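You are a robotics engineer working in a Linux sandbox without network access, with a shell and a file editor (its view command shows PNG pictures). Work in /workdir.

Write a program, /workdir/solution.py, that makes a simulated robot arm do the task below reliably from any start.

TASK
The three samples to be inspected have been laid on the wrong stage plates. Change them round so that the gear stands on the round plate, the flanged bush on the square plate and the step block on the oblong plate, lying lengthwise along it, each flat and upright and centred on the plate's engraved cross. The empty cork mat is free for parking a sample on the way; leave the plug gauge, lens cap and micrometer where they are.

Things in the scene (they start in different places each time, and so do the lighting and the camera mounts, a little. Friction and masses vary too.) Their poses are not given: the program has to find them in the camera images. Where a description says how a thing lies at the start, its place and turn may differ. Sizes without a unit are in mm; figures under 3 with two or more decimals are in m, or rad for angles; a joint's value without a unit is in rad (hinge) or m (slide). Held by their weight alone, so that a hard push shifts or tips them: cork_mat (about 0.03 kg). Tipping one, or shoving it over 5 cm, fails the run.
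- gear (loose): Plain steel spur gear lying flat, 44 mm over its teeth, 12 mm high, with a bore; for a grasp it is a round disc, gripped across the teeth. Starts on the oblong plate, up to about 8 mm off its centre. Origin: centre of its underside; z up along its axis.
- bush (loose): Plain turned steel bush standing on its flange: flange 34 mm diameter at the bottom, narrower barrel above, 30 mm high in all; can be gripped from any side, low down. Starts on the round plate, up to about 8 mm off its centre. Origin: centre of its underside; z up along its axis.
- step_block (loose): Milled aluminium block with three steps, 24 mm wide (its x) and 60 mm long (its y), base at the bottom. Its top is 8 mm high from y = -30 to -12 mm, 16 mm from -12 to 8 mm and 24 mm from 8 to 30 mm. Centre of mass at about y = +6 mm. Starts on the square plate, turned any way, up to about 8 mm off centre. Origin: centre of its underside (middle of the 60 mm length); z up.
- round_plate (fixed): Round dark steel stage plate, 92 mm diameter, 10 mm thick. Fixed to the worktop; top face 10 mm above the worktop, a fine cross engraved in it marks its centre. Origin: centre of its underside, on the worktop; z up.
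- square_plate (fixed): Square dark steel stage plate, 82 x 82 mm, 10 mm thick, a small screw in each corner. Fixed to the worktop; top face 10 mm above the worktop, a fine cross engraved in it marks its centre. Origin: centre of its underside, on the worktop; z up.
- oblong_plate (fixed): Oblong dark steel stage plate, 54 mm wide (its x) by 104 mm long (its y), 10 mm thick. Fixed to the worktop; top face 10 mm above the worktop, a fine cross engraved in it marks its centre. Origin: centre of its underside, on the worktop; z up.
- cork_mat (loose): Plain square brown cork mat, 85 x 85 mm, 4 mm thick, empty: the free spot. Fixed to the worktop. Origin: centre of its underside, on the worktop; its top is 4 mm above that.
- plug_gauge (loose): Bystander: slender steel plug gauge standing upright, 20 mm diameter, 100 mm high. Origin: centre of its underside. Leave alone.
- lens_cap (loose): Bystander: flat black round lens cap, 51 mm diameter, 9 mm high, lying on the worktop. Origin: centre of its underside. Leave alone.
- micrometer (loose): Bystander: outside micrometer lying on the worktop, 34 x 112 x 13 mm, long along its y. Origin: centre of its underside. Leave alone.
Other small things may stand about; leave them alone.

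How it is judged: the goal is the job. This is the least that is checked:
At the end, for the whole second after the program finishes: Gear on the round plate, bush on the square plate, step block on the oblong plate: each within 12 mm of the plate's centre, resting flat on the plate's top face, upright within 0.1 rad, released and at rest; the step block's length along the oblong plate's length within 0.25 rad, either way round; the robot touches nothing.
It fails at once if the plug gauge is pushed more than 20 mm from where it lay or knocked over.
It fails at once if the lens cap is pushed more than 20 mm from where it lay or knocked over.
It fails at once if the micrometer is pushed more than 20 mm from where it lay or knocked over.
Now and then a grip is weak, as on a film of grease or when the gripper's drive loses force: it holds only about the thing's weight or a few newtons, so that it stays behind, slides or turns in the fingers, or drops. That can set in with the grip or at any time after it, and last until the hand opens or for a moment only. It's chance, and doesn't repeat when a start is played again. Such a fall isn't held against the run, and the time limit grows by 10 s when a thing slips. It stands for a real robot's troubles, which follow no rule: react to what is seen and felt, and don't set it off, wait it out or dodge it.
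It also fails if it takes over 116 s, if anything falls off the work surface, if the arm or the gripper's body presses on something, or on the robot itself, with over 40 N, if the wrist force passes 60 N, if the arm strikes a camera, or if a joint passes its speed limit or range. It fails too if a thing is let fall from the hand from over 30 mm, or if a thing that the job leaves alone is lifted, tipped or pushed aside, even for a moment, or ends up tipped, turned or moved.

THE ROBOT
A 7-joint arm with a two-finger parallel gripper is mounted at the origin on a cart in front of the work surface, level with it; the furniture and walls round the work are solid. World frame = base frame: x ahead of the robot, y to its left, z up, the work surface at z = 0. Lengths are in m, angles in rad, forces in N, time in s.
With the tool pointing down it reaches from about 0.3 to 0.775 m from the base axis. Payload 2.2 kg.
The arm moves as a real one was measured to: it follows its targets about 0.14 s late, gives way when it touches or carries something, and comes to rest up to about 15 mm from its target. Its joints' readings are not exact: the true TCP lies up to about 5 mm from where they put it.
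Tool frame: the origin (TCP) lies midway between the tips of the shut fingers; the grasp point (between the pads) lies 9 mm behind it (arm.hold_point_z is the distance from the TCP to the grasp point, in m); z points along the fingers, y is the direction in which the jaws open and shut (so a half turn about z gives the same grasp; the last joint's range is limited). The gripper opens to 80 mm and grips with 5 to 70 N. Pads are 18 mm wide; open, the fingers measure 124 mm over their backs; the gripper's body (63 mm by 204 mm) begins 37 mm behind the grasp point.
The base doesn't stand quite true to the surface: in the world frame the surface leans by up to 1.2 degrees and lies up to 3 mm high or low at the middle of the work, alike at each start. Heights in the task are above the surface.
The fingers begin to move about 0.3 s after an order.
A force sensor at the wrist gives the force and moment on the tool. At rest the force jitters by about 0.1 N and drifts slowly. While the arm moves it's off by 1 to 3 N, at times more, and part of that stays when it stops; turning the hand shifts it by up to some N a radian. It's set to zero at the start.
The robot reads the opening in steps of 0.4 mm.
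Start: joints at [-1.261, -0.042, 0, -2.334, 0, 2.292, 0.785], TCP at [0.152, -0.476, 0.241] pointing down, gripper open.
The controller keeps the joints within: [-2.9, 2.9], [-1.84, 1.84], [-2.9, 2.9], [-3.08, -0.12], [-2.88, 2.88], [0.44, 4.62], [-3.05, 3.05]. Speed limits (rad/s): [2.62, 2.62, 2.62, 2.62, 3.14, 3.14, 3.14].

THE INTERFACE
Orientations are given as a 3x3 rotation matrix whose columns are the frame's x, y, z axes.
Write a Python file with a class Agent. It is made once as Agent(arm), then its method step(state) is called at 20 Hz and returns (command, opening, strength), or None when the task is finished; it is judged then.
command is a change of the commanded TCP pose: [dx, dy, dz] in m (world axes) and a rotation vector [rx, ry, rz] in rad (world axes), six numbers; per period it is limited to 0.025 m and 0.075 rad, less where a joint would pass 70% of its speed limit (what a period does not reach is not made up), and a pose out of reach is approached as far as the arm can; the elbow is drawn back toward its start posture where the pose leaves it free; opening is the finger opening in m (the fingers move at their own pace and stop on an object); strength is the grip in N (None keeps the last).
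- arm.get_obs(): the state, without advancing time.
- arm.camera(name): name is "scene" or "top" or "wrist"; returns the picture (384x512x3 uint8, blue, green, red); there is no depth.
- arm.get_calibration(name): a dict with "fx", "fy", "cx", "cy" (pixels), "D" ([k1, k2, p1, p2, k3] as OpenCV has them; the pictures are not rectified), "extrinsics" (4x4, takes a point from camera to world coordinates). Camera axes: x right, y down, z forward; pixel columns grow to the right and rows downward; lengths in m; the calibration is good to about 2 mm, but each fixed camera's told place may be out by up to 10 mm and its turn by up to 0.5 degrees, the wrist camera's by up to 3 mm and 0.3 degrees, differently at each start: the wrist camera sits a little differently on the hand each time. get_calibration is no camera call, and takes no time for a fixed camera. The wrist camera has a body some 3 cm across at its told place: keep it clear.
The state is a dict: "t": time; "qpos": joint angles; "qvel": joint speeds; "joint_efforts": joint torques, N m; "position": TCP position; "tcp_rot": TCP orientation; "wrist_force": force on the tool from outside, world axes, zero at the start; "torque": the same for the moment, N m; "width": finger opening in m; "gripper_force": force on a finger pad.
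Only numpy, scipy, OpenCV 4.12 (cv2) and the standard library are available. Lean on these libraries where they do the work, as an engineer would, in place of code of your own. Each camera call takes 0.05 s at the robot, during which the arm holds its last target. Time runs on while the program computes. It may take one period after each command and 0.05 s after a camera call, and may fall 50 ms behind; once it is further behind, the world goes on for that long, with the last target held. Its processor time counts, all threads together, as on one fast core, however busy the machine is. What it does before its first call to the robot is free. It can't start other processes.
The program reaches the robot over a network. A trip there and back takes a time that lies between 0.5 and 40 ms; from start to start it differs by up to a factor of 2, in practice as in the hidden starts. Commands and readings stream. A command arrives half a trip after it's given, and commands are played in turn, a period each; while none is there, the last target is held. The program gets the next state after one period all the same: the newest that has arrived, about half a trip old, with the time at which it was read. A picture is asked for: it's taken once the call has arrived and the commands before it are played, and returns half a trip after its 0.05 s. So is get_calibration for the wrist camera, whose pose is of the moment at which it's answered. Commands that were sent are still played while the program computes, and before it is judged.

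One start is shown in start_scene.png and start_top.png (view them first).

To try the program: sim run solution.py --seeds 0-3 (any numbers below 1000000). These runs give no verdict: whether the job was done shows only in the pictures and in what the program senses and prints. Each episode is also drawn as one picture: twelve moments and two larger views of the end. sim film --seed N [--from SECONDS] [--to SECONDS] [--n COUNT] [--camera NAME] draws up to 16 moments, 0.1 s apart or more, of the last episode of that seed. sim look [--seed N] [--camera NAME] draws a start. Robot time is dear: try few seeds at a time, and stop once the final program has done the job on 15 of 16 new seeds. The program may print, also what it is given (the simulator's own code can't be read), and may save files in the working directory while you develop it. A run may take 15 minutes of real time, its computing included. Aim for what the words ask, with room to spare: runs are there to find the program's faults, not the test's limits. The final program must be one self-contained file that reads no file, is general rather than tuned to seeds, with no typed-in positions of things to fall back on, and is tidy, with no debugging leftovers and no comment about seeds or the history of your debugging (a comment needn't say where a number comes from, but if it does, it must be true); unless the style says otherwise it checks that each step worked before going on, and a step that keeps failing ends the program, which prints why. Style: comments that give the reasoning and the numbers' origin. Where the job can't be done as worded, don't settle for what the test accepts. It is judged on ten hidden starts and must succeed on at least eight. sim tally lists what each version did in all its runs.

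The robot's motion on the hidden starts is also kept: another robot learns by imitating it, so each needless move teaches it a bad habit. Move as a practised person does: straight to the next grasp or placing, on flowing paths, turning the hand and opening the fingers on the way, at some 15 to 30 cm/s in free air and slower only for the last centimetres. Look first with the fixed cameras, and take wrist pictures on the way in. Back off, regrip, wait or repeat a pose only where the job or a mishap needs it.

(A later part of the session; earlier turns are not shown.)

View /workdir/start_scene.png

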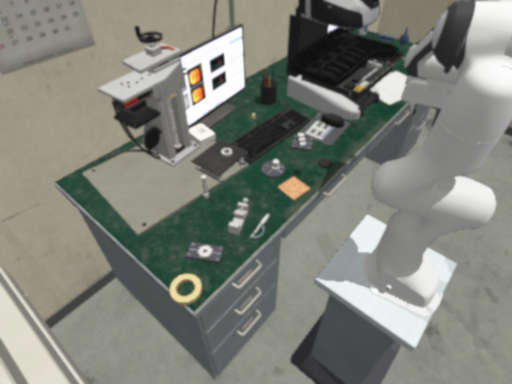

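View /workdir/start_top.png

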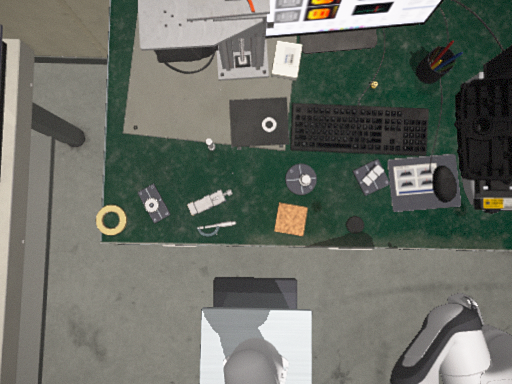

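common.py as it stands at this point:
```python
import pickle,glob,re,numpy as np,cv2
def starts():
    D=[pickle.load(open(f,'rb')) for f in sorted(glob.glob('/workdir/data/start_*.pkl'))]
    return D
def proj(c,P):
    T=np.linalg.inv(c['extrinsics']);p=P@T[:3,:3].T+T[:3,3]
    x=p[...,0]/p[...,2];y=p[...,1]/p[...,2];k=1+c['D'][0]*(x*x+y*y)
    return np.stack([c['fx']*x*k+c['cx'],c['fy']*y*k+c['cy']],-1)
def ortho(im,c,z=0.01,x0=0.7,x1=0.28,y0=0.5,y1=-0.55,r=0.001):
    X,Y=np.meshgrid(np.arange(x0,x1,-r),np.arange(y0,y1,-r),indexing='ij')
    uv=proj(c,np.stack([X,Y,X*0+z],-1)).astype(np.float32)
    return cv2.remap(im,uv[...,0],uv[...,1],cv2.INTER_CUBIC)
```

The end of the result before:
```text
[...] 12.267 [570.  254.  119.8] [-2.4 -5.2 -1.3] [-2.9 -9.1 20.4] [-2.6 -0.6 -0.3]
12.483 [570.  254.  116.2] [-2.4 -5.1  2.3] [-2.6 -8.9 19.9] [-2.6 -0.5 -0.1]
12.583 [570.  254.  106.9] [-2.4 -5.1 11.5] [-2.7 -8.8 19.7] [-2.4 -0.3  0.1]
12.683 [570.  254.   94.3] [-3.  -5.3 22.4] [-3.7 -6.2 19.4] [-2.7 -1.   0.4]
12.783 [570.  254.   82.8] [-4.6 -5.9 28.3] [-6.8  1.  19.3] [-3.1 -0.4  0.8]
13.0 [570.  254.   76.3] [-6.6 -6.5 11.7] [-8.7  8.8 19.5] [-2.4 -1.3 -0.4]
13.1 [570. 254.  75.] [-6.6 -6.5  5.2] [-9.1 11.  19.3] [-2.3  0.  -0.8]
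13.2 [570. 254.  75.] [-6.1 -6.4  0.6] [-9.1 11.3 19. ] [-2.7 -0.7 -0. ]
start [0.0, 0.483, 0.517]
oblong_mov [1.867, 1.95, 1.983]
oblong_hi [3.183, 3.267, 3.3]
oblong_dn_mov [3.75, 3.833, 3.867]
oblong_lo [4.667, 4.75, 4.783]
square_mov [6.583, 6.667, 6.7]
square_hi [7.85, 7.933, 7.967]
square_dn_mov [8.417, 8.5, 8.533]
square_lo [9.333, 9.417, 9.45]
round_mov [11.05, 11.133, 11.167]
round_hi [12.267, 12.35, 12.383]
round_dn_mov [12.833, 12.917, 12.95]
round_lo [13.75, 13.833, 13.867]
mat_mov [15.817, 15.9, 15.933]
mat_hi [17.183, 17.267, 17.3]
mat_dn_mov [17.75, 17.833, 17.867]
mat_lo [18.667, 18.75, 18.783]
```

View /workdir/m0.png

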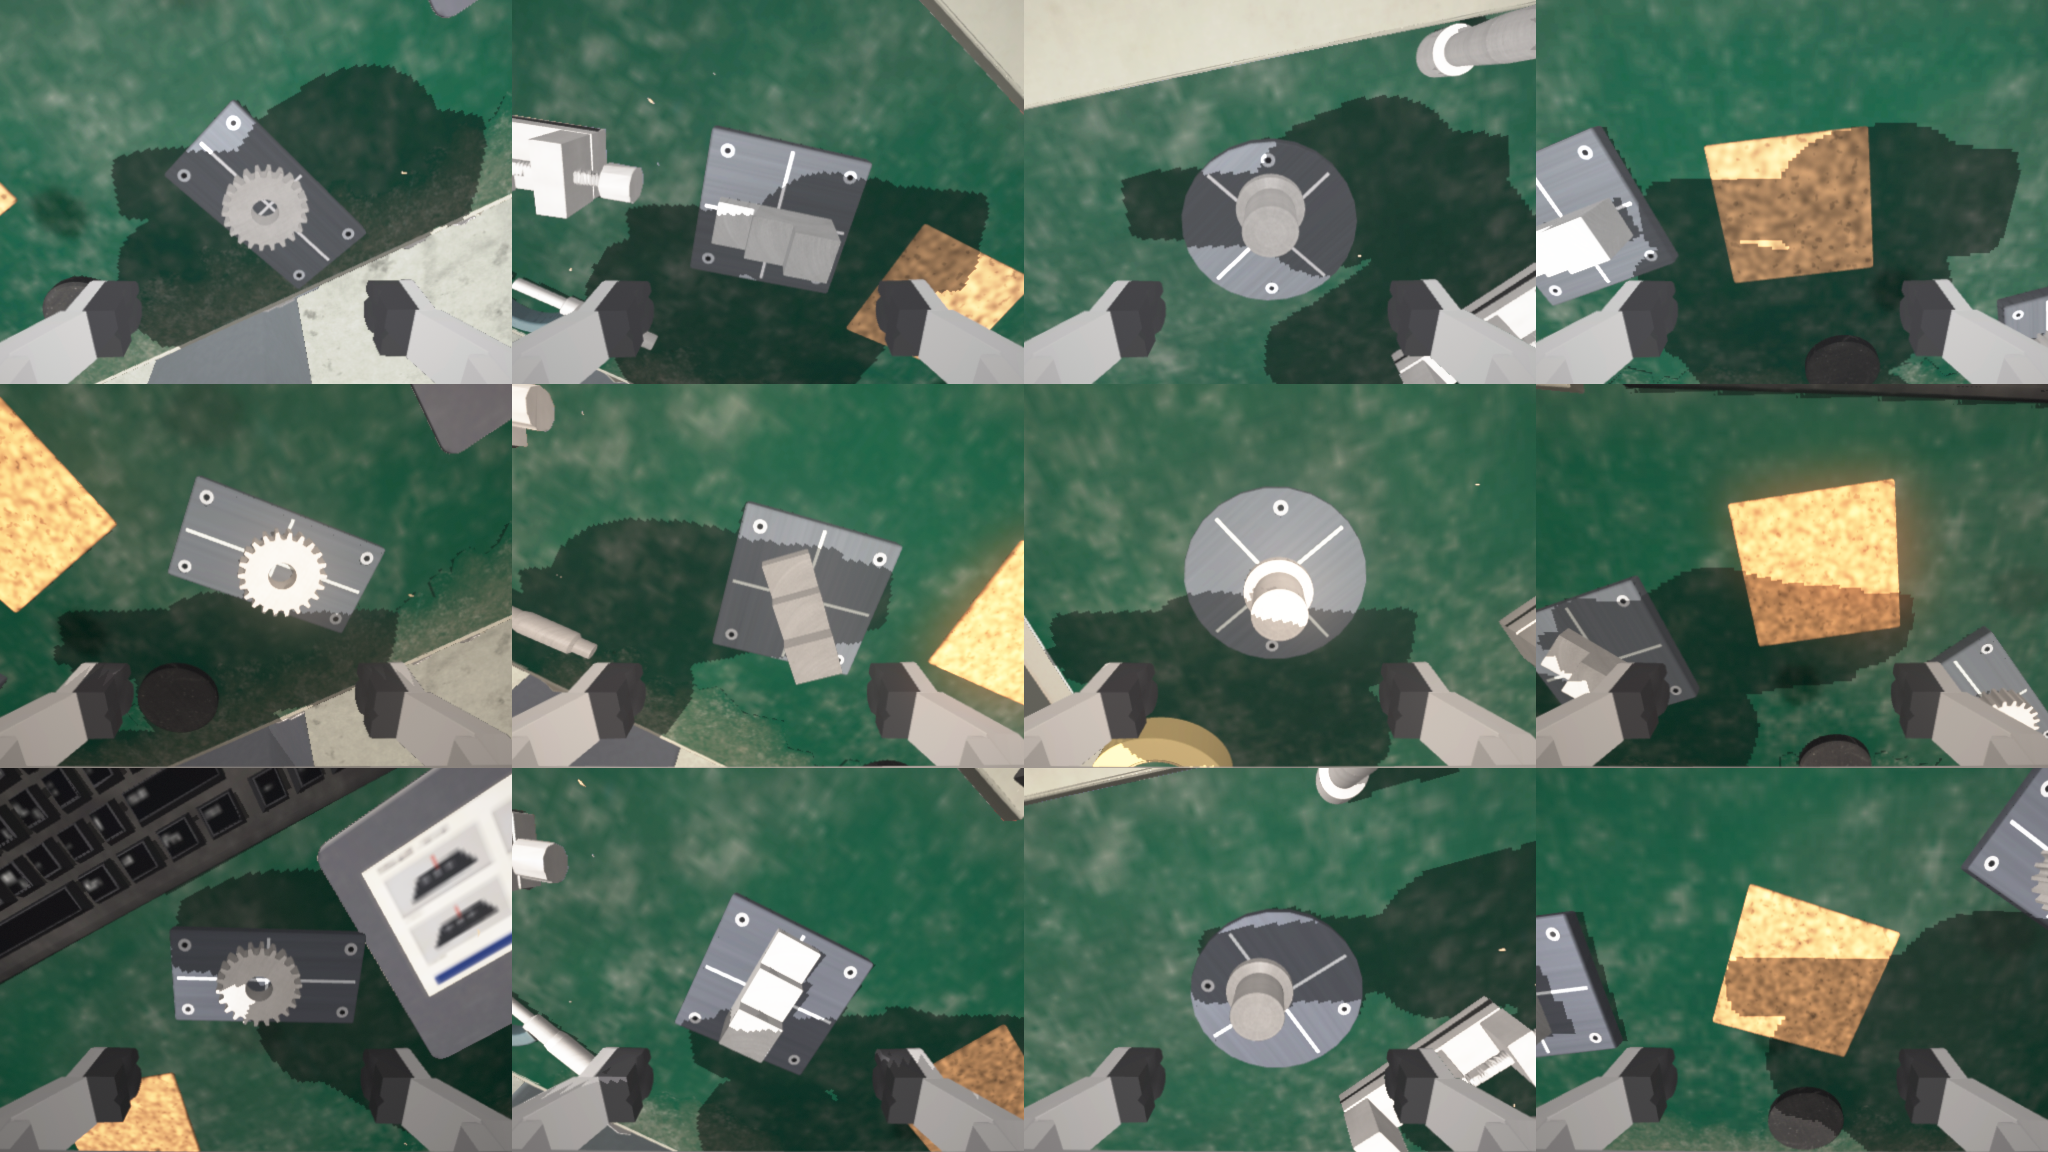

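```bash
cd /workdir; cat > t4.py <<'E'
import pickle,glob,numpy as np,cv2
from scipy.optimize import least_squares
from common import starts
np.set_printoptions(precision=4,suppress=True,linewidth=200)
L=[pickle.load(open(f,'rb')) for f in sorted(glob.glob('data/p2_*'))]
for log,pics,o in L:
    t=np.array([s['t'] for s,r in log]); t[0]=t[1]-0.05
    r=np.array([r[:3] for s,r in log]); p=np.array([s['position'] for s,r in log])
    tt=np.arange(t[0],t[-1],0.005); u=r[np.searchsorted(t,tt,side='right')-1]
    def res(q):
        from scipy.signal import lfilter
        a=np.exp(-0.005/q[1]); y=lfilter([1-a],[1,-a],u-u[0],axis=0); y=lfilter([1-a],[1,-a],y,axis=0)+u[0]
        return (np.stack([np.interp(t-q[0],tt,y[:,i]) for i in range(3)],1)-p).ravel()
    s=least_squares(res,[0.05,0.07]); print(s.x,s.fun.reshape(-1,3).std(0),pics[1][4]['t']-pics[1][3]['t'])
    _,im,c,st,o1,o2=pics[2]
    T=np.eye(4);T[:3,:3]=o2['tcp_rot'];T[:3,3]=o2['position'];print(np.linalg.inv(T)@c['extrinsics'])
im=L[0][1][4][1]
cv2.imwrite('m0.png',np.vstack([np.hstack([cv2.resize(im[270:370,x:x+80],None,fx=8,fy=8,interpolation=cv2.INTER_NEAREST) for x in (70,355)]),
 np.hstack([cv2.resize(L[1][1][12][1][150:270,205:305],(640,768),interpolation=cv2.INTER_CUBIC),cv2.resize(L[1][1][4][1][130:250,232:332],(640,768),interpolation=cv2.INTER_CUBIC)])]))
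E
python3 t4.py
```

View /workdir/m0.png

```text
[0.1261 0.0429] [0.0049 0.0037 0.0045] 0.08329999999999993
[[ 0.0003 -0.946  -0.3242  0.0687]
 [ 1.      0.0004 -0.      0.0038]
 [ 0.0001 -0.3242  0.946  -0.0921]
 [ 0.      0.      0.      1.    ]]
[0.125  0.0376] [0.005  0.0036 0.0045] 0.08329999999999993
[[ 0.0003 -0.946  -0.3242  0.0687]
 [ 1.      0.0003 -0.      0.0038]
 [ 0.0001 -0.3242  0.946  -0.0921]
 [ 0.      0.      0.      1.    ]]
[0.13   0.0424] [0.0051 0.0041 0.0043] 0.08330000000000037
[[ 0.0003 -0.946  -0.3241  0.0687]
 [ 1.      0.0004 -0.      0.0038]
 [ 0.0001 -0.3241  0.946  -0.0921]
 [ 0.      0.      0.      1.    ]]
```

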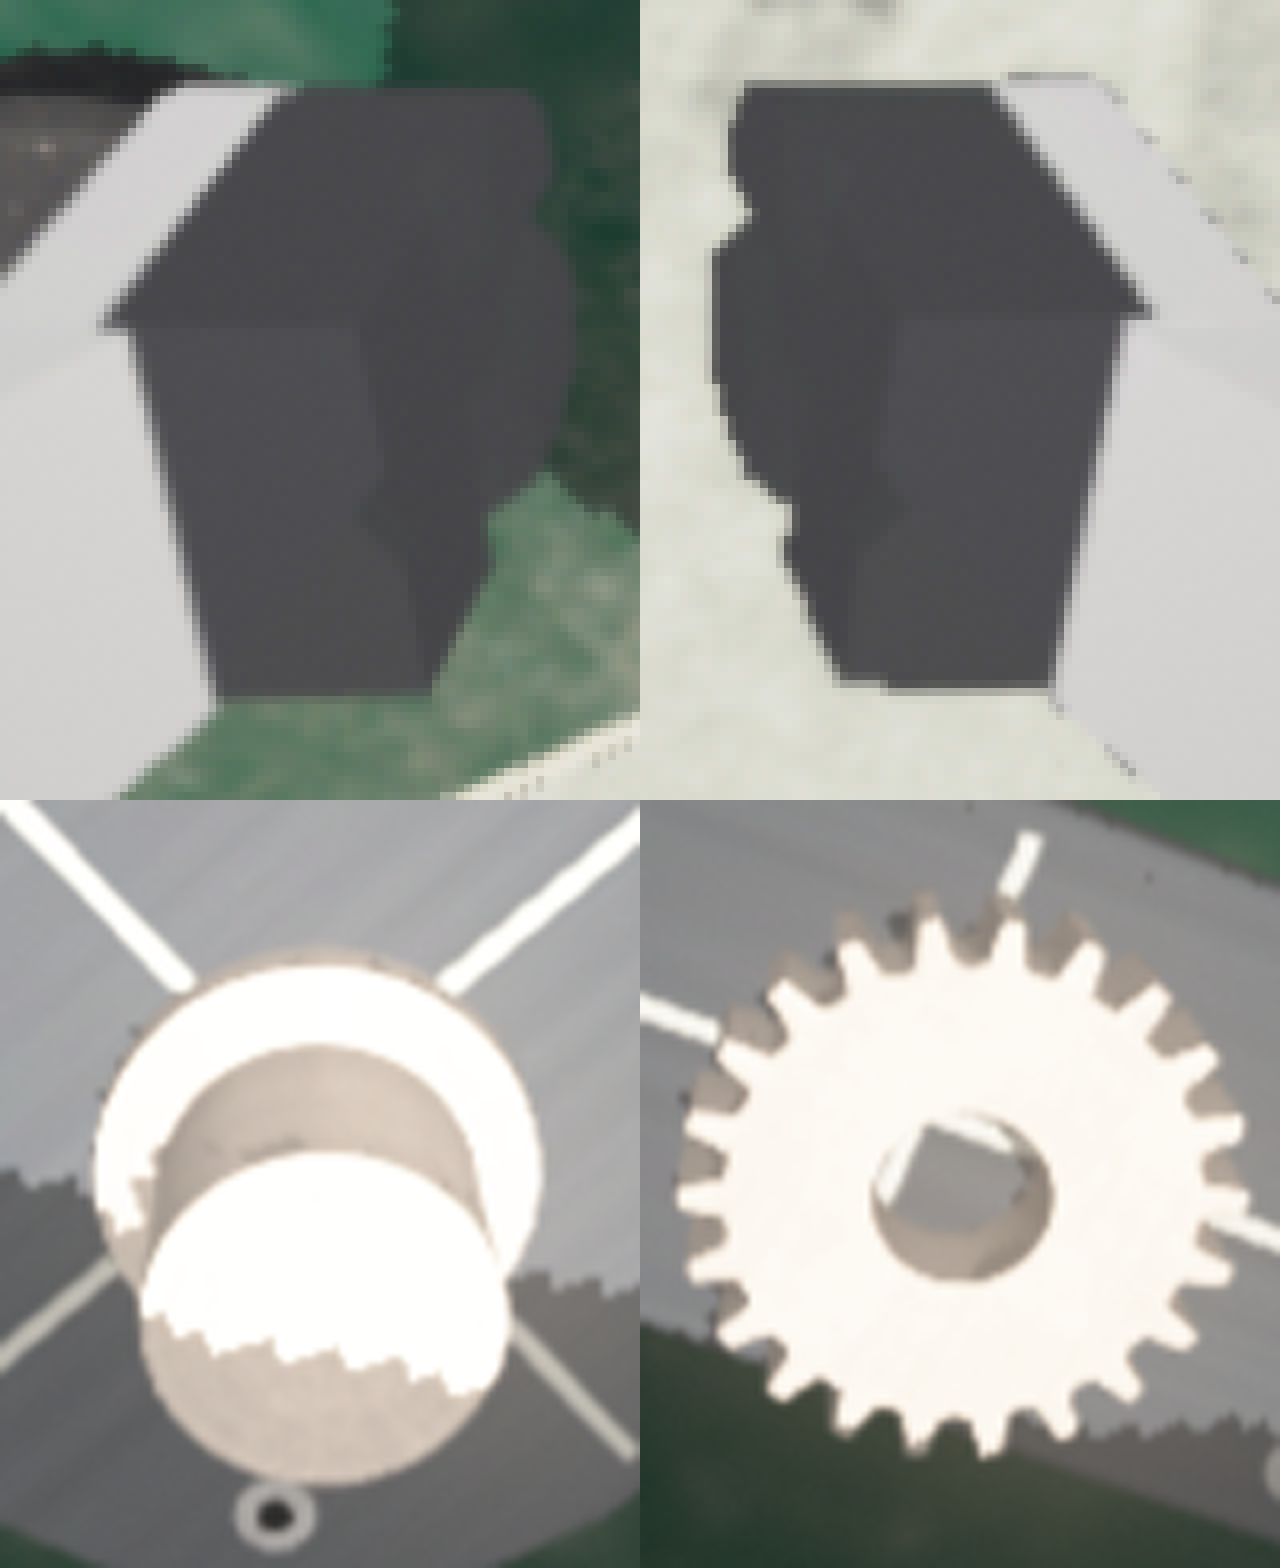

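```bash
cd /workdir; cat > vis2.py <<'E'
from itertools import product
from scipy.spatial import ConvexHull
def rot_z(a):
    return Rotation.from_euler("z", a).as_matrix()
def box(x0, x1, width, height):
    return np.array(list(product((x0, x1), (-width / 2, width / 2), (0, height))))
def cylinder(radius, z0, z1, sides=40):
    a = np.arange(sides) * 2 * np.pi / sides
    return np.array([(radius * np.cos(t), radius * np.sin(t), z) for t in a for z in (z0, z1)])

class Shape:
    def __init__(self, parts, spacing, turns, rough=0.0):
        self.turns, self.rough = turns, rough
        self.vertices=np.vstack(parts)
        self.planes, rows = [], []
        for part in parts:
            hull = ConvexHull(part)
            self.planes.append(np.unique(hull.equations.round(7), axis=0))
            for i, k in product(range(len(hull.simplices)), range(3)):
                j = hull.neighbors[i, k]
                n1, n2 = hull.equations[[i, j], :3]
                if j < i or n1 @ n2 > 0.9999:
                    continue
                a, b = part[np.delete(hull.simplices[i], k)]
                length = np.linalg.norm(b - a)
                count = max(1, round(length / spacing))
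                rows += [(a + (b - a) * (m + 0.5) / count, (b - a) / length, n1, n2) for m in range(count)]
        self.points, self.tangents, self.n1, self.n2 = np.moveaxis(np.array(rows), 1, 0)

    def edges(self, view, pose, creases):
        R = rot_z(pose[3])
        sight = (view.eye - pose[:3]) @ R - self.points
        see1, see2 = (self.n1 * sight).sum(1) > 0, (self.n2 * sight).sum(1) > 0
        keep = see1 != see2
        if creases:
            keep |= see1 & see2 & (np.abs(self.n1[:, 2] - self.n2[:, 2]) > 0.5)
        first = np.where(see1 & see2, self.n1[:, 2] > self.n2[:, 2], see1)[keep, None]
        lit, other = np.where(first, self.n1[keep], self.n2[keep]), np.where(first, self.n2[keep], self.n1[keep])
        points, tangents, sight = self.points[keep], self.tangents[keep], sight[keep]
        inward = lit * (lit * other).sum(1, keepdims=True) - other
        inward /= np.linalg.norm(inward, axis=1, keepdims=True)
        free = np.ones(len(points), bool)
        for planes in self.planes if len(self.planes) > 1 else ():
            gap, rate = points @ planes[:, :3].T + planes[:, 3], sight @ planes[:, :3].T + 1e-12
            enter = np.where(rate < 0, -gap / rate, 0).max(1).clip(0)
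            leave = np.where(rate > 0, -gap / rate, 1).min(1)
            free &= (leave - enter) * np.linalg.norm(sight, axis=1) < 0.001
        uv, along, into = (view.project((points + d * 1e-4)[free] @ R.T + pose[:3]) for d in (0, tangents, inward))
        normals = (along - uv)[:, ::-1] * (1, -1)
        normals *= (np.sign((normals * (into - uv)).sum(1)) / (np.linalg.norm(normals, axis=1)+1e-12))[:, None]
        return points[free], normals

def contrast(feature, uv, normals, reach):
    inner, outer = (cv2.remap(feature, (uv + s * reach * normals).astype(np.float32), None, cv2.INTER_LINEAR, borderMode=cv2.BORDER_REPLICATE) for s in (1, -1))
    step = inner - outer
    return (step / (np.abs(step) + 0.5)).mean(-1)

def brightness(bgr):
    b,g,r=cv2.split(bgr)
    return cv2.log(cv2.min(b,cv2.min(g,r)).astype(np.float32) + 10)

def lattice(*axes):
    return np.array(list(product(*axes)), float)

def fit(view, feature, shape, guess, span, yaws, plate=False):
    px = np.linalg.norm(view.eye - guess[:3]) / view.calib["fx"]
    step = max(0.002, span / 8)
    def level(size):
        reach = max(1.0, size / px)
        return cv2.GaussianBlur(feature, (0, 0), 0.6 * reach), reach
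    image, reach = level(step)
    side = np.arange(-span, span + step / 2, step)
    shifts = lattice(side, side, [0])
    best = (-9, None)
    for yaw in yaws:
        pose = np.r_[guess[:3], yaw]
        points, normals = shape.edges(view, pose, not plate)
        uv = view.project((points[::2] @ rot_z(yaw).T + pose[:3]) + shifts[:, None])
        s = contrast(image, uv, normals[::2], reach)
        if s.max() > best[0]:
            best = (s.max(), pose + np.r_[shifts[s.argmax()], 0])
    pose = best[1]
    unit = (-1, 0, 1)
    moves = lattice(unit, unit, unit if plate else [0], unit if shape.turns else [0])
    for size in (step / 2, 0.0006, 0.0002):
        image, reach = level(max(size*1.5, shape.rough))
        points, normals = shape.edges(view, pose, not plate)
        ray = (view.eye - pose[:3]) / (view.eye - pose[:3])[2]
        basis = size * np.array([[1, 0, 0, 0], [0, 1, 0, 0], [*(3 * ray), 0], [0, 0, 0, 25]])
        for _ in range(4):
            trials = pose + moves @ basis
            R = Rotation.from_euler("z", trials[:, 3:]).as_matrix()
            s = contrast(image, view.project(points @ R.transpose(0, 2, 1) + trials[:, None, :3]), normals, reach)
            pose = trials[s.argmax()]
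            if s.argmax() == len(s) // 2:
                break
    return float(s.max()), pose

PL={'round':Shape([cylinder(0.046,-0.01,0,96)],0.003,False),
    'square':Shape([box(-.041,.041,.082,-.01)],0.003,True),
    'oblong':Shape([box(-.052,.052,.054,-.01)],0.003,True),
    'mat':Shape([box(-.0425,.0425,.085,-.004)],0.003,True)}
SH={'gear':Shape([cylinder(0.020,0,0.012)],0.003,False,0.002),
    'bush':Shape([cylinder(0.017,0,0.006),cylinder(0.012,0.006,0.03)],0.003,False),
    'block':Shape([box(-.03,-.012,.024,.008),box(-.012,.008,.024,.016),box(.008,.03,.024,.024)],0.003,True)}
E
cat > t5.py <<'E'
exec(open('vis.py').read()+open('vis2.py').read())
import pickle,glob,time
np.set_printoptions(precision=1,suppress=True,linewidth=200)
L=[pickle.load(open(f,'rb')) for f in sorted(glob.glob('data/p2_*'))]
def T(s):
    T=np.eye(4);T[:3,:3]=s['tcp_rot'];T[:3,3]=s['position'];return T
def draw(im,v,sh,p,cr,col):
    pts,n=sh.edges(v,p,cr)
    for u in v.project(pts@rot_z(p[3]).T+p[:3]): cv2.circle(im,tuple(np.round(u*2+0.5).astype(int).tolist()),1,col,-1)
rows=[]
for log,pics,o in L:
    HE=np.linalg.inv(T(pics[0][5]))@pics[0][2]['extrinsics']; row=[]
    for tag,im,c,st,o1,o2 in pics[1:]:
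        k=tag.split('_')[0]
        out=''
        for pose in ([T(st),T(o1)] if 'mov' in tag else [T(o1)]):
            v=View(im,c,pose@HE); t=time.process_time()
            s,p=fit(v,not_green(im.astype(np.float32)),PL[k],np.r_[o[k][1],0.01],0.024,[o[k][2]],True)
            t=time.process_time()-t
            out+=f' | {s:.2f} {p*1e3} {t*1e3:.0f}ms'
        big=cv2.resize(im,None,fx=2,fy=2); draw(big,v,PL[k],p,False,(0,0,255))
        if k!='mat':
            n={'oblong':'gear','square':'block','round':'bush'}[k]; t=time.process_time()
            s,q=fit(v,brightness(im),SH[n],p,0.014,np.arange(0,6.28,0.1) if n=='block' else [0])
            out+=f' || {s:.2f} {(q-p)[:2]*1e3} {q[3]:.3f} {(time.process_time()-t)*1e3:.0f}ms'
            draw(big,v,SH[n],q,True,(255,0,0))
        if tag.endswith('_lo'): row.append(big[130:630,280:780])
        print(tag.ljust(14),out)
    rows.append(np.hstack(row))
cv2.imwrite('m0.png',np.vstack(rows))
E
python3 t5.py
```

View /workdir/m0.png

```text
oblong_mov      | 0.57 [ 393.4 -290.2   13.9  266.7] 10ms | 0.57 [ 407.4 -271.9    5.5  319.2] 8ms || 0.43 [0.6 1.6] 0.000 5ms
oblong_hi       | 0.58 [ 399.7 -282.5   10.   286.7] 8ms || 0.41 [3.  0.6] 0.000 4ms
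oblong_dn_mov   | 0.58 [ 399.3 -282.6   13.   286.7] 9ms | 0.57 [ 399.4 -282.2    4.   286.7] 9ms || 0.41 [3.2 0.8] 0.000 4ms
oblong_lo       | 0.57 [ 399.2 -282.6    9.4  286.7] 8ms || 0.40 [3.4 0.6] 0.000 4ms
square_mov      | 0.61 [502.7  -0.2  13.9 329.2] 8ms | 0.61 [502.2  24.   15.7 411.7] 9ms || 0.28 [-5.4 -2. ] 5.115 83ms
square_hi       | 0.60 [502.1   9.3  13.3 366.7] 9ms || 0.24 [-5.  -1.6] 5.075 79ms
square_dn_mov   | 0.61 [502.3   9.1  16.9 366.7] 7ms | 0.61 [501.8  10.    7.9 366.7] 7ms || 0.25 [-5.2 -1.8] 5.080 79ms
square_lo       | 0.60 [501.9   9.1  13.3 366.7] 8ms || 0.25 [-5.2 -1.8] 5.080 77ms
round_mov       | 0.61 [558.8 243.9  19.6   0. ] 5ms | 0.61 [570.8 264.3  19.    0. ] 5ms || 0.20 [12.2 -5.4] 0.000 5ms
round_hi        | 0.60 [563.2 253.5  18.4   0. ] 5ms || 0.19 [12.4 -4.8] 0.000 5ms
round_dn_mov    | 0.60 [563.6 253.5  22.3   0. ] 5ms | 0.60 [562.6 253.4  12.7   0. ] 5ms || 0.19 [12.2 -4.8] 0.000 4ms
round_lo        | 0.58 [563.  253.3  19.    0. ] 5ms || 0.19 [12.4 -5. ] 0.000 5ms
mat_mov         | 0.60 [ 506.7 -100.8    4.3  104.7] 7ms | 0.61 [ 503.4 -125.6    4.9  127.2] 7ms
mat_hi          | 0.61 [ 506.8 -111.2    7.3  119.7] 8ms
mat_dn_mov      | 0.61 [ 507.2 -111.4    9.4  114.7] 7ms | 0.61 [ 505.8 -111.     2.2  119.7] 8ms
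mat_lo          | 0.60 [ 506.4 -111.2    6.7  114.7] 8ms
oblong_mov      | 0.61 [ 433.9 -301.8   11.8  678. ] 8ms | 0.61 [ 448.  -283.2    3.4  728. ] 7ms || 0.41 [-4.8  0.6] 0.000 4ms
oblong_hi       | 0.60 [ 437.3 -295.3    8.8  695.5] 7ms || 0.39 [-6. -1.] 0.000 4ms
oblong_dn_mov   | 0.58 [ 437.1 -295.3   11.2  695.5] 7ms | 0.58 [ 437.2 -294.6    2.8  695.5] 8ms || 0.39 [-5.8 -0.6] 0.000 4ms
oblong_lo       | 0.56 [ 437.  -295.3    8.8  695.5] 7ms || 0.41 [-6.  -0.4] 0.000 4ms
square_mov      | 0.59 [476.  -64.1  12.1 294.2] 7ms | 0.59 [472.8 -42.2  12.7 384.2] 8ms || 0.23 [-4.6 -2.6] 4.080 80ms
square_hi       | 0.57 [474.  -57.9  11.8 324.2] 8ms || 0.29 [-4.6 -2.2] 4.025 80ms
square_dn_mov   | 0.57 [474.2 -57.8  13.9 324.2] 8ms | 0.57 [473.2 -57.3   7.3 324.2] 8ms || 0.29 [-4.4 -2.4] 4.025 82ms
square_lo       | 0.56 [473.9 -57.8  11.8 324.2] 8ms || 0.30 [-4.6 -2.4] 4.025 80ms
round_mov       | 0.61 [509.8 313.7  19.6   0. ] 5ms | 0.61 [515.5 334.6  19.6   0. ] 5ms || 0.18 [-4.  -1.2] 0.000 5ms
round_hi        | 0.59 [512.2 320.9  20.2   0. ] 6ms || 0.17 [-4.4 -1. ] 0.000 5ms
round_dn_mov    | 0.59 [512.2 321.   22.3   0. ] 6ms | 0.59 [511.4 320.7  12.7   0. ] 5ms || 0.17 [-4.4 -1. ] 0.000 5ms
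round_lo        | 0.59 [511.9 320.9  19.6   0. ] 6ms || 0.18 [-4.4 -1.2] 0.000 5ms
mat_mov         | 0.24 [ 531.2 -170.1   17.2  134.7] 9ms | 0.24 [ 531.6 -190.7   22.3  147.2] 9ms
mat_hi          | 0.36 [ 530.6 -183.2    8.5  147.2] 9ms
mat_dn_mov      | 0.35 [ 530.6 -183.3   10.6  142.2] 11ms | 0.35 [ 530.  -183.2    2.2  147.2] 9ms
mat_lo          | 0.30 [ 536.9 -184.6   17.5  147.2] 10ms
oblong_mov      | 0.58 [ 536.7 -334.7   11.2 1014.7] 8ms | 0.58 [ 558.5 -321.2    4.  1062.2] 9ms || 0.41 [2.6 3.8] 0.000 5ms
oblong_hi       | 0.57 [ 543.6 -328.9    7.3 1037.2] 8ms || 0.48 [1.2 3.8] 0.000 4ms
oblong_dn_mov   | 0.56 [ 543.8 -328.5   10.  1037.2] 8ms | 0.56 [ 543.2 -327.9    1.  1037.2] 8ms || 0.42 [1.  2.6] 0.000 4ms
oblong_lo       | 0.55 [ 543.4 -328.1    7.3 1037.2] 7ms || 0.40 [2.  2.2] 0.000 4ms
square_mov      | 0.54 [483.8 -42.7  10.6  99.7] 6ms | 0.54 [470.3 -21.9  11.2 184.7] 8ms || 0.27 [4.8 3.8] 3.310 82ms
square_hi       | 0.60 [479.9 -36.7  11.2 122.2] 8ms || 0.38 [4.8 3. ] 3.215 83ms
square_dn_mov   | 0.60 [480.2 -36.7  13.3 122.2] 8ms | 0.60 [478.8 -36.2   6.1 119.7] 8ms || 0.38 [4.8 3. ] 3.215 79ms
square_lo       | 0.56 [479.8 -36.6  11.8 124.7] 8ms || 0.38 [4.8 3. ] 3.215 79ms
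round_mov       | 0.58 [526.4 213.4  17.2   0. ] 5ms | 0.58 [535.  233.9  17.2   0. ] 5ms || 0.14 [8.2 6.2] 0.000 5ms
round_hi        | 0.61 [528.5 222.4  16.3   0. ] 5ms || 0.13 [7.6 7. ] 0.000 4ms
round_dn_mov    | 0.60 [528.8 222.3  19.6   0. ] 5ms | 0.60 [527.9 222.2  10.    0. ] 5ms || 0.14 [7.4 6.8] 0.000 5ms
round_lo        | 0.59 [528.4 222.4  16.3   0. ] 5ms || 0.13 [7.6 6.8] 0.000 5ms
mat_mov         | 0.60 [ 486.7 -181.2    5.5 1246.6] 8ms | 0.60 [ 484.5 -206.1    5.5 1266.6] 8ms
mat_hi          | 0.60 [ 486.1 -191.3    4.9 1251.6] 8ms
mat_dn_mov      | 0.60 [ 486.1 -191.1    8.2 1251.6] 8ms | 0.60 [ 485.8 -191.3   -0.8 1251.6] 9ms
mat_lo          | 0.60 [ 485.6 -191.1    4.3 1251.6] 9ms
```

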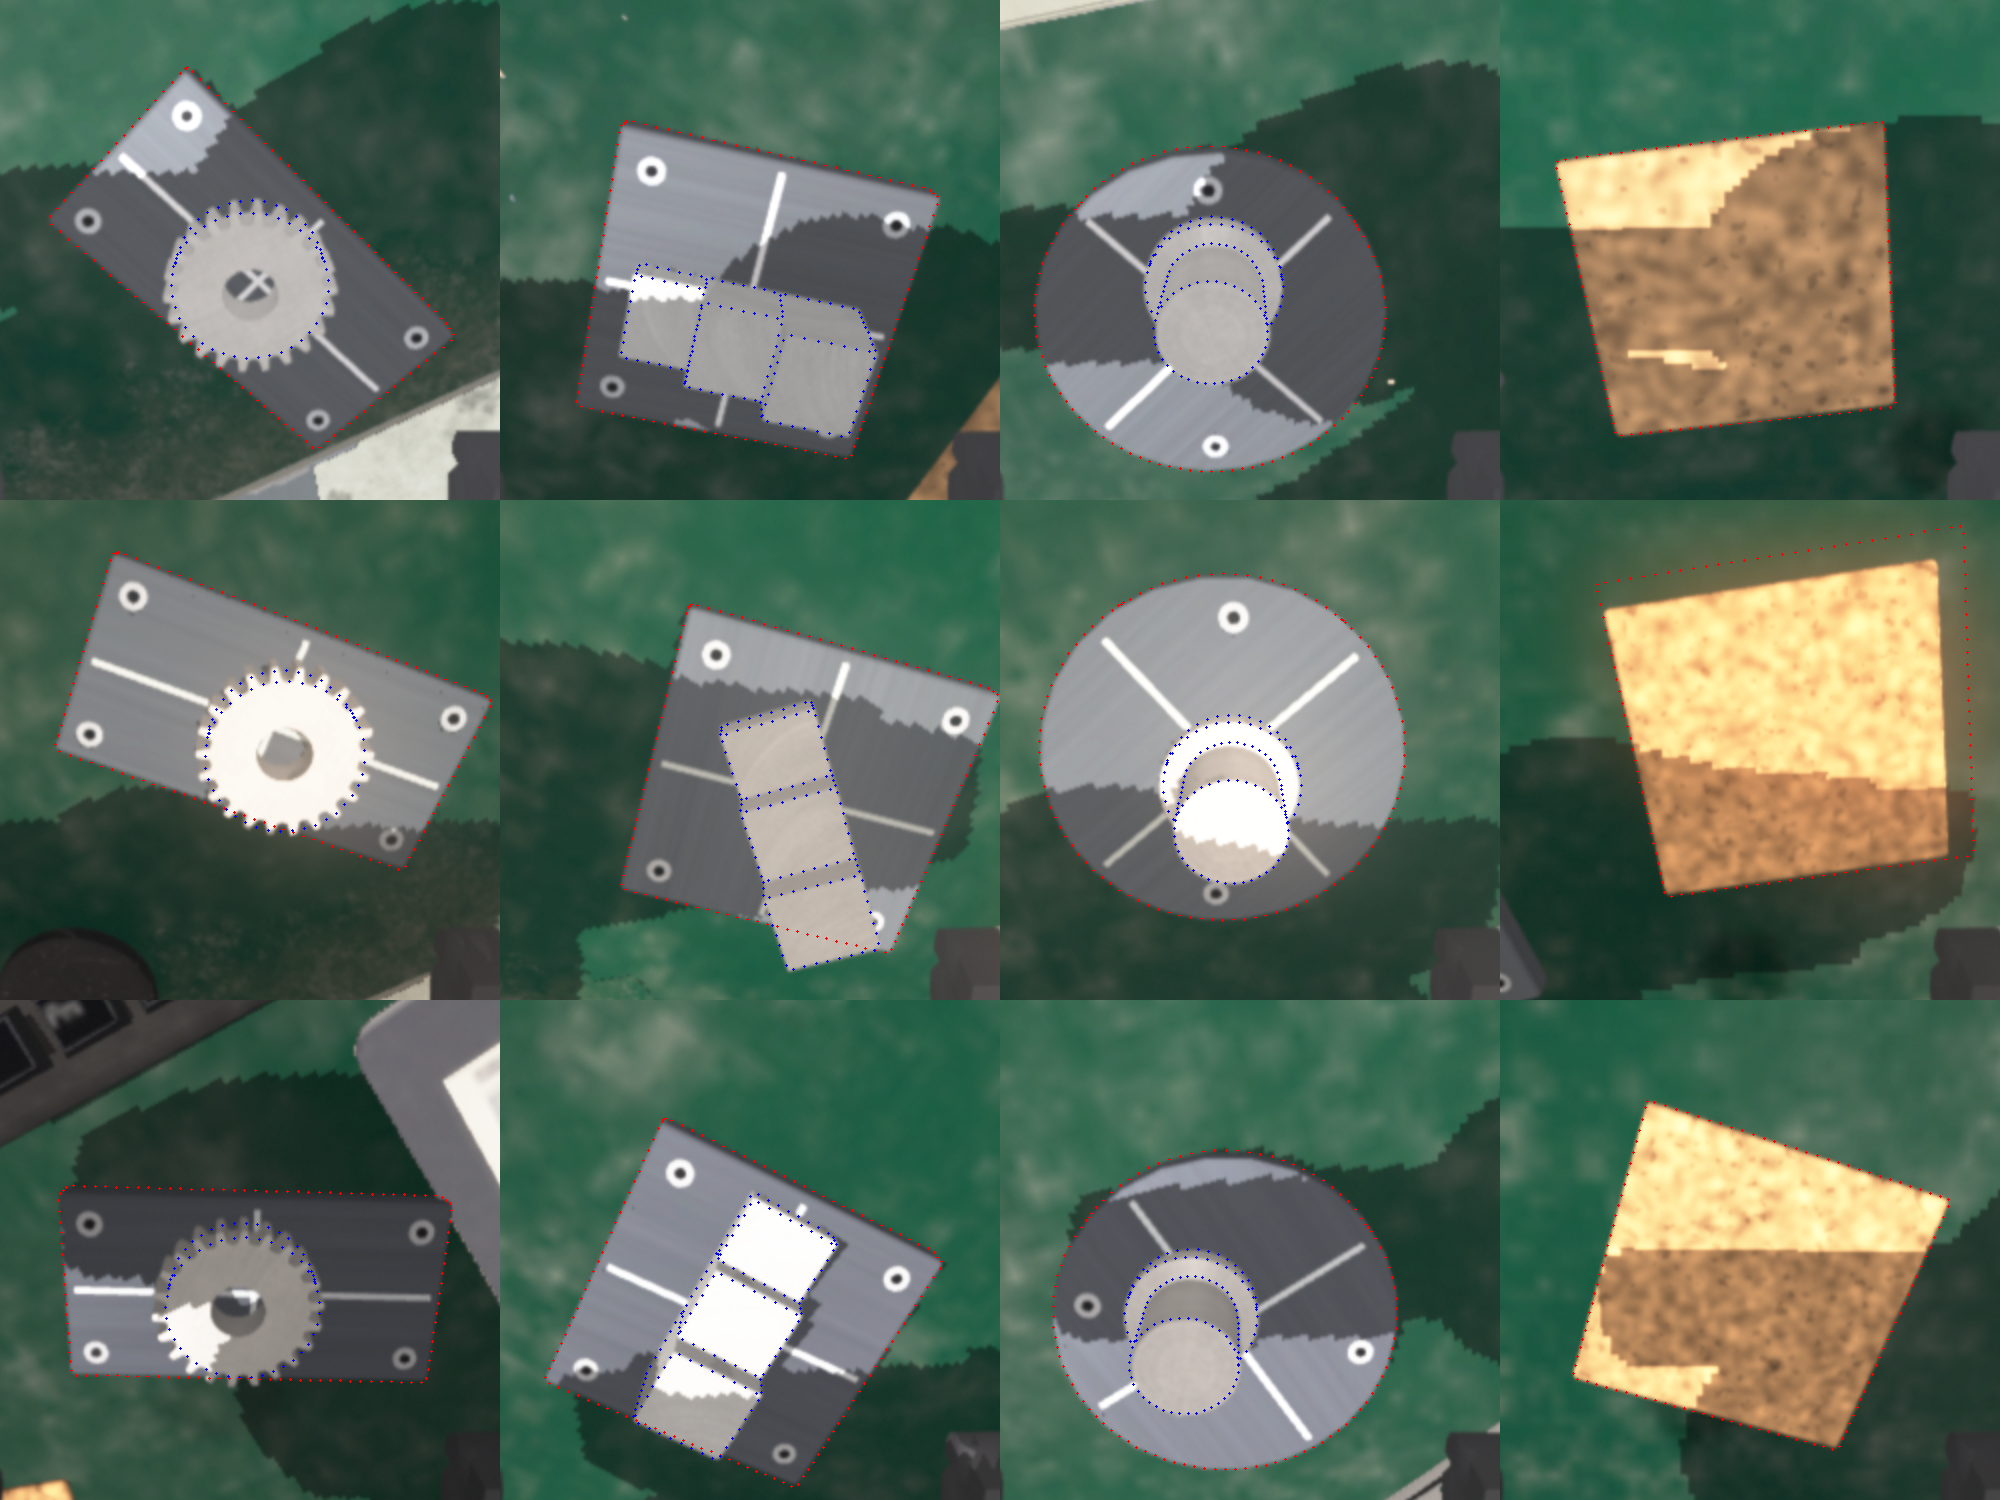

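```bash
cd /workdir; cat > t6.py <<'E'
exec(open('vis.py').read()+open('vis2.py').read())
from common import starts
from scipy.optimize import minimize
np.set_printoptions(precision=2,suppress=True,linewidth=200)
D=starts()
def T(s):
    T=np.eye(4);T[:3,:3]=s['tcp_rot'];T[:3,3]=s['position'];return T
HE=np.linalg.inv(T(D[0]['st']))@D[0]['wrist'][1]['extrinsics']; c=D[0]['wrist'][1]
def back(uv,axis,val):
    d=HE[:3,:3]@np.array([(uv[0]-c['cx'])/c['fx'],(uv[1]-c['cy'])/c['fy'],1]); return HE[:3,3]+d*(val-HE[axis,3])/d[axis]
for A,B,B2,C in [((105.7,280.5),(82,310.1),(85.8,310.5),(96.5,356.5)),((398.5,280),(418.6,309),(415,309.5),(406,355.5))]:
    print([back(A,0,0.009)*1e3,back(B,0,0.009)*1e3,back(B2,0,0.009)*1e3,back(C,2,back(B2,0,0.009)[2])*1e3])
E
python3 t6.py
```

```text
[array([  9.  , -45.64,  -7.98]), array([  9.  , -45.77, -21.6 ]), array([  9.  , -44.63, -21.75]), array([ -7.54, -44.5 , -21.75])]
[array([ 9.  , 47.97, -7.65]), array([  9.  ,  47.93, -21.1 ]), array([  9.  ,  46.83, -21.3 ]), array([ -7.6 ,  46.85, -21.3 ])]
```

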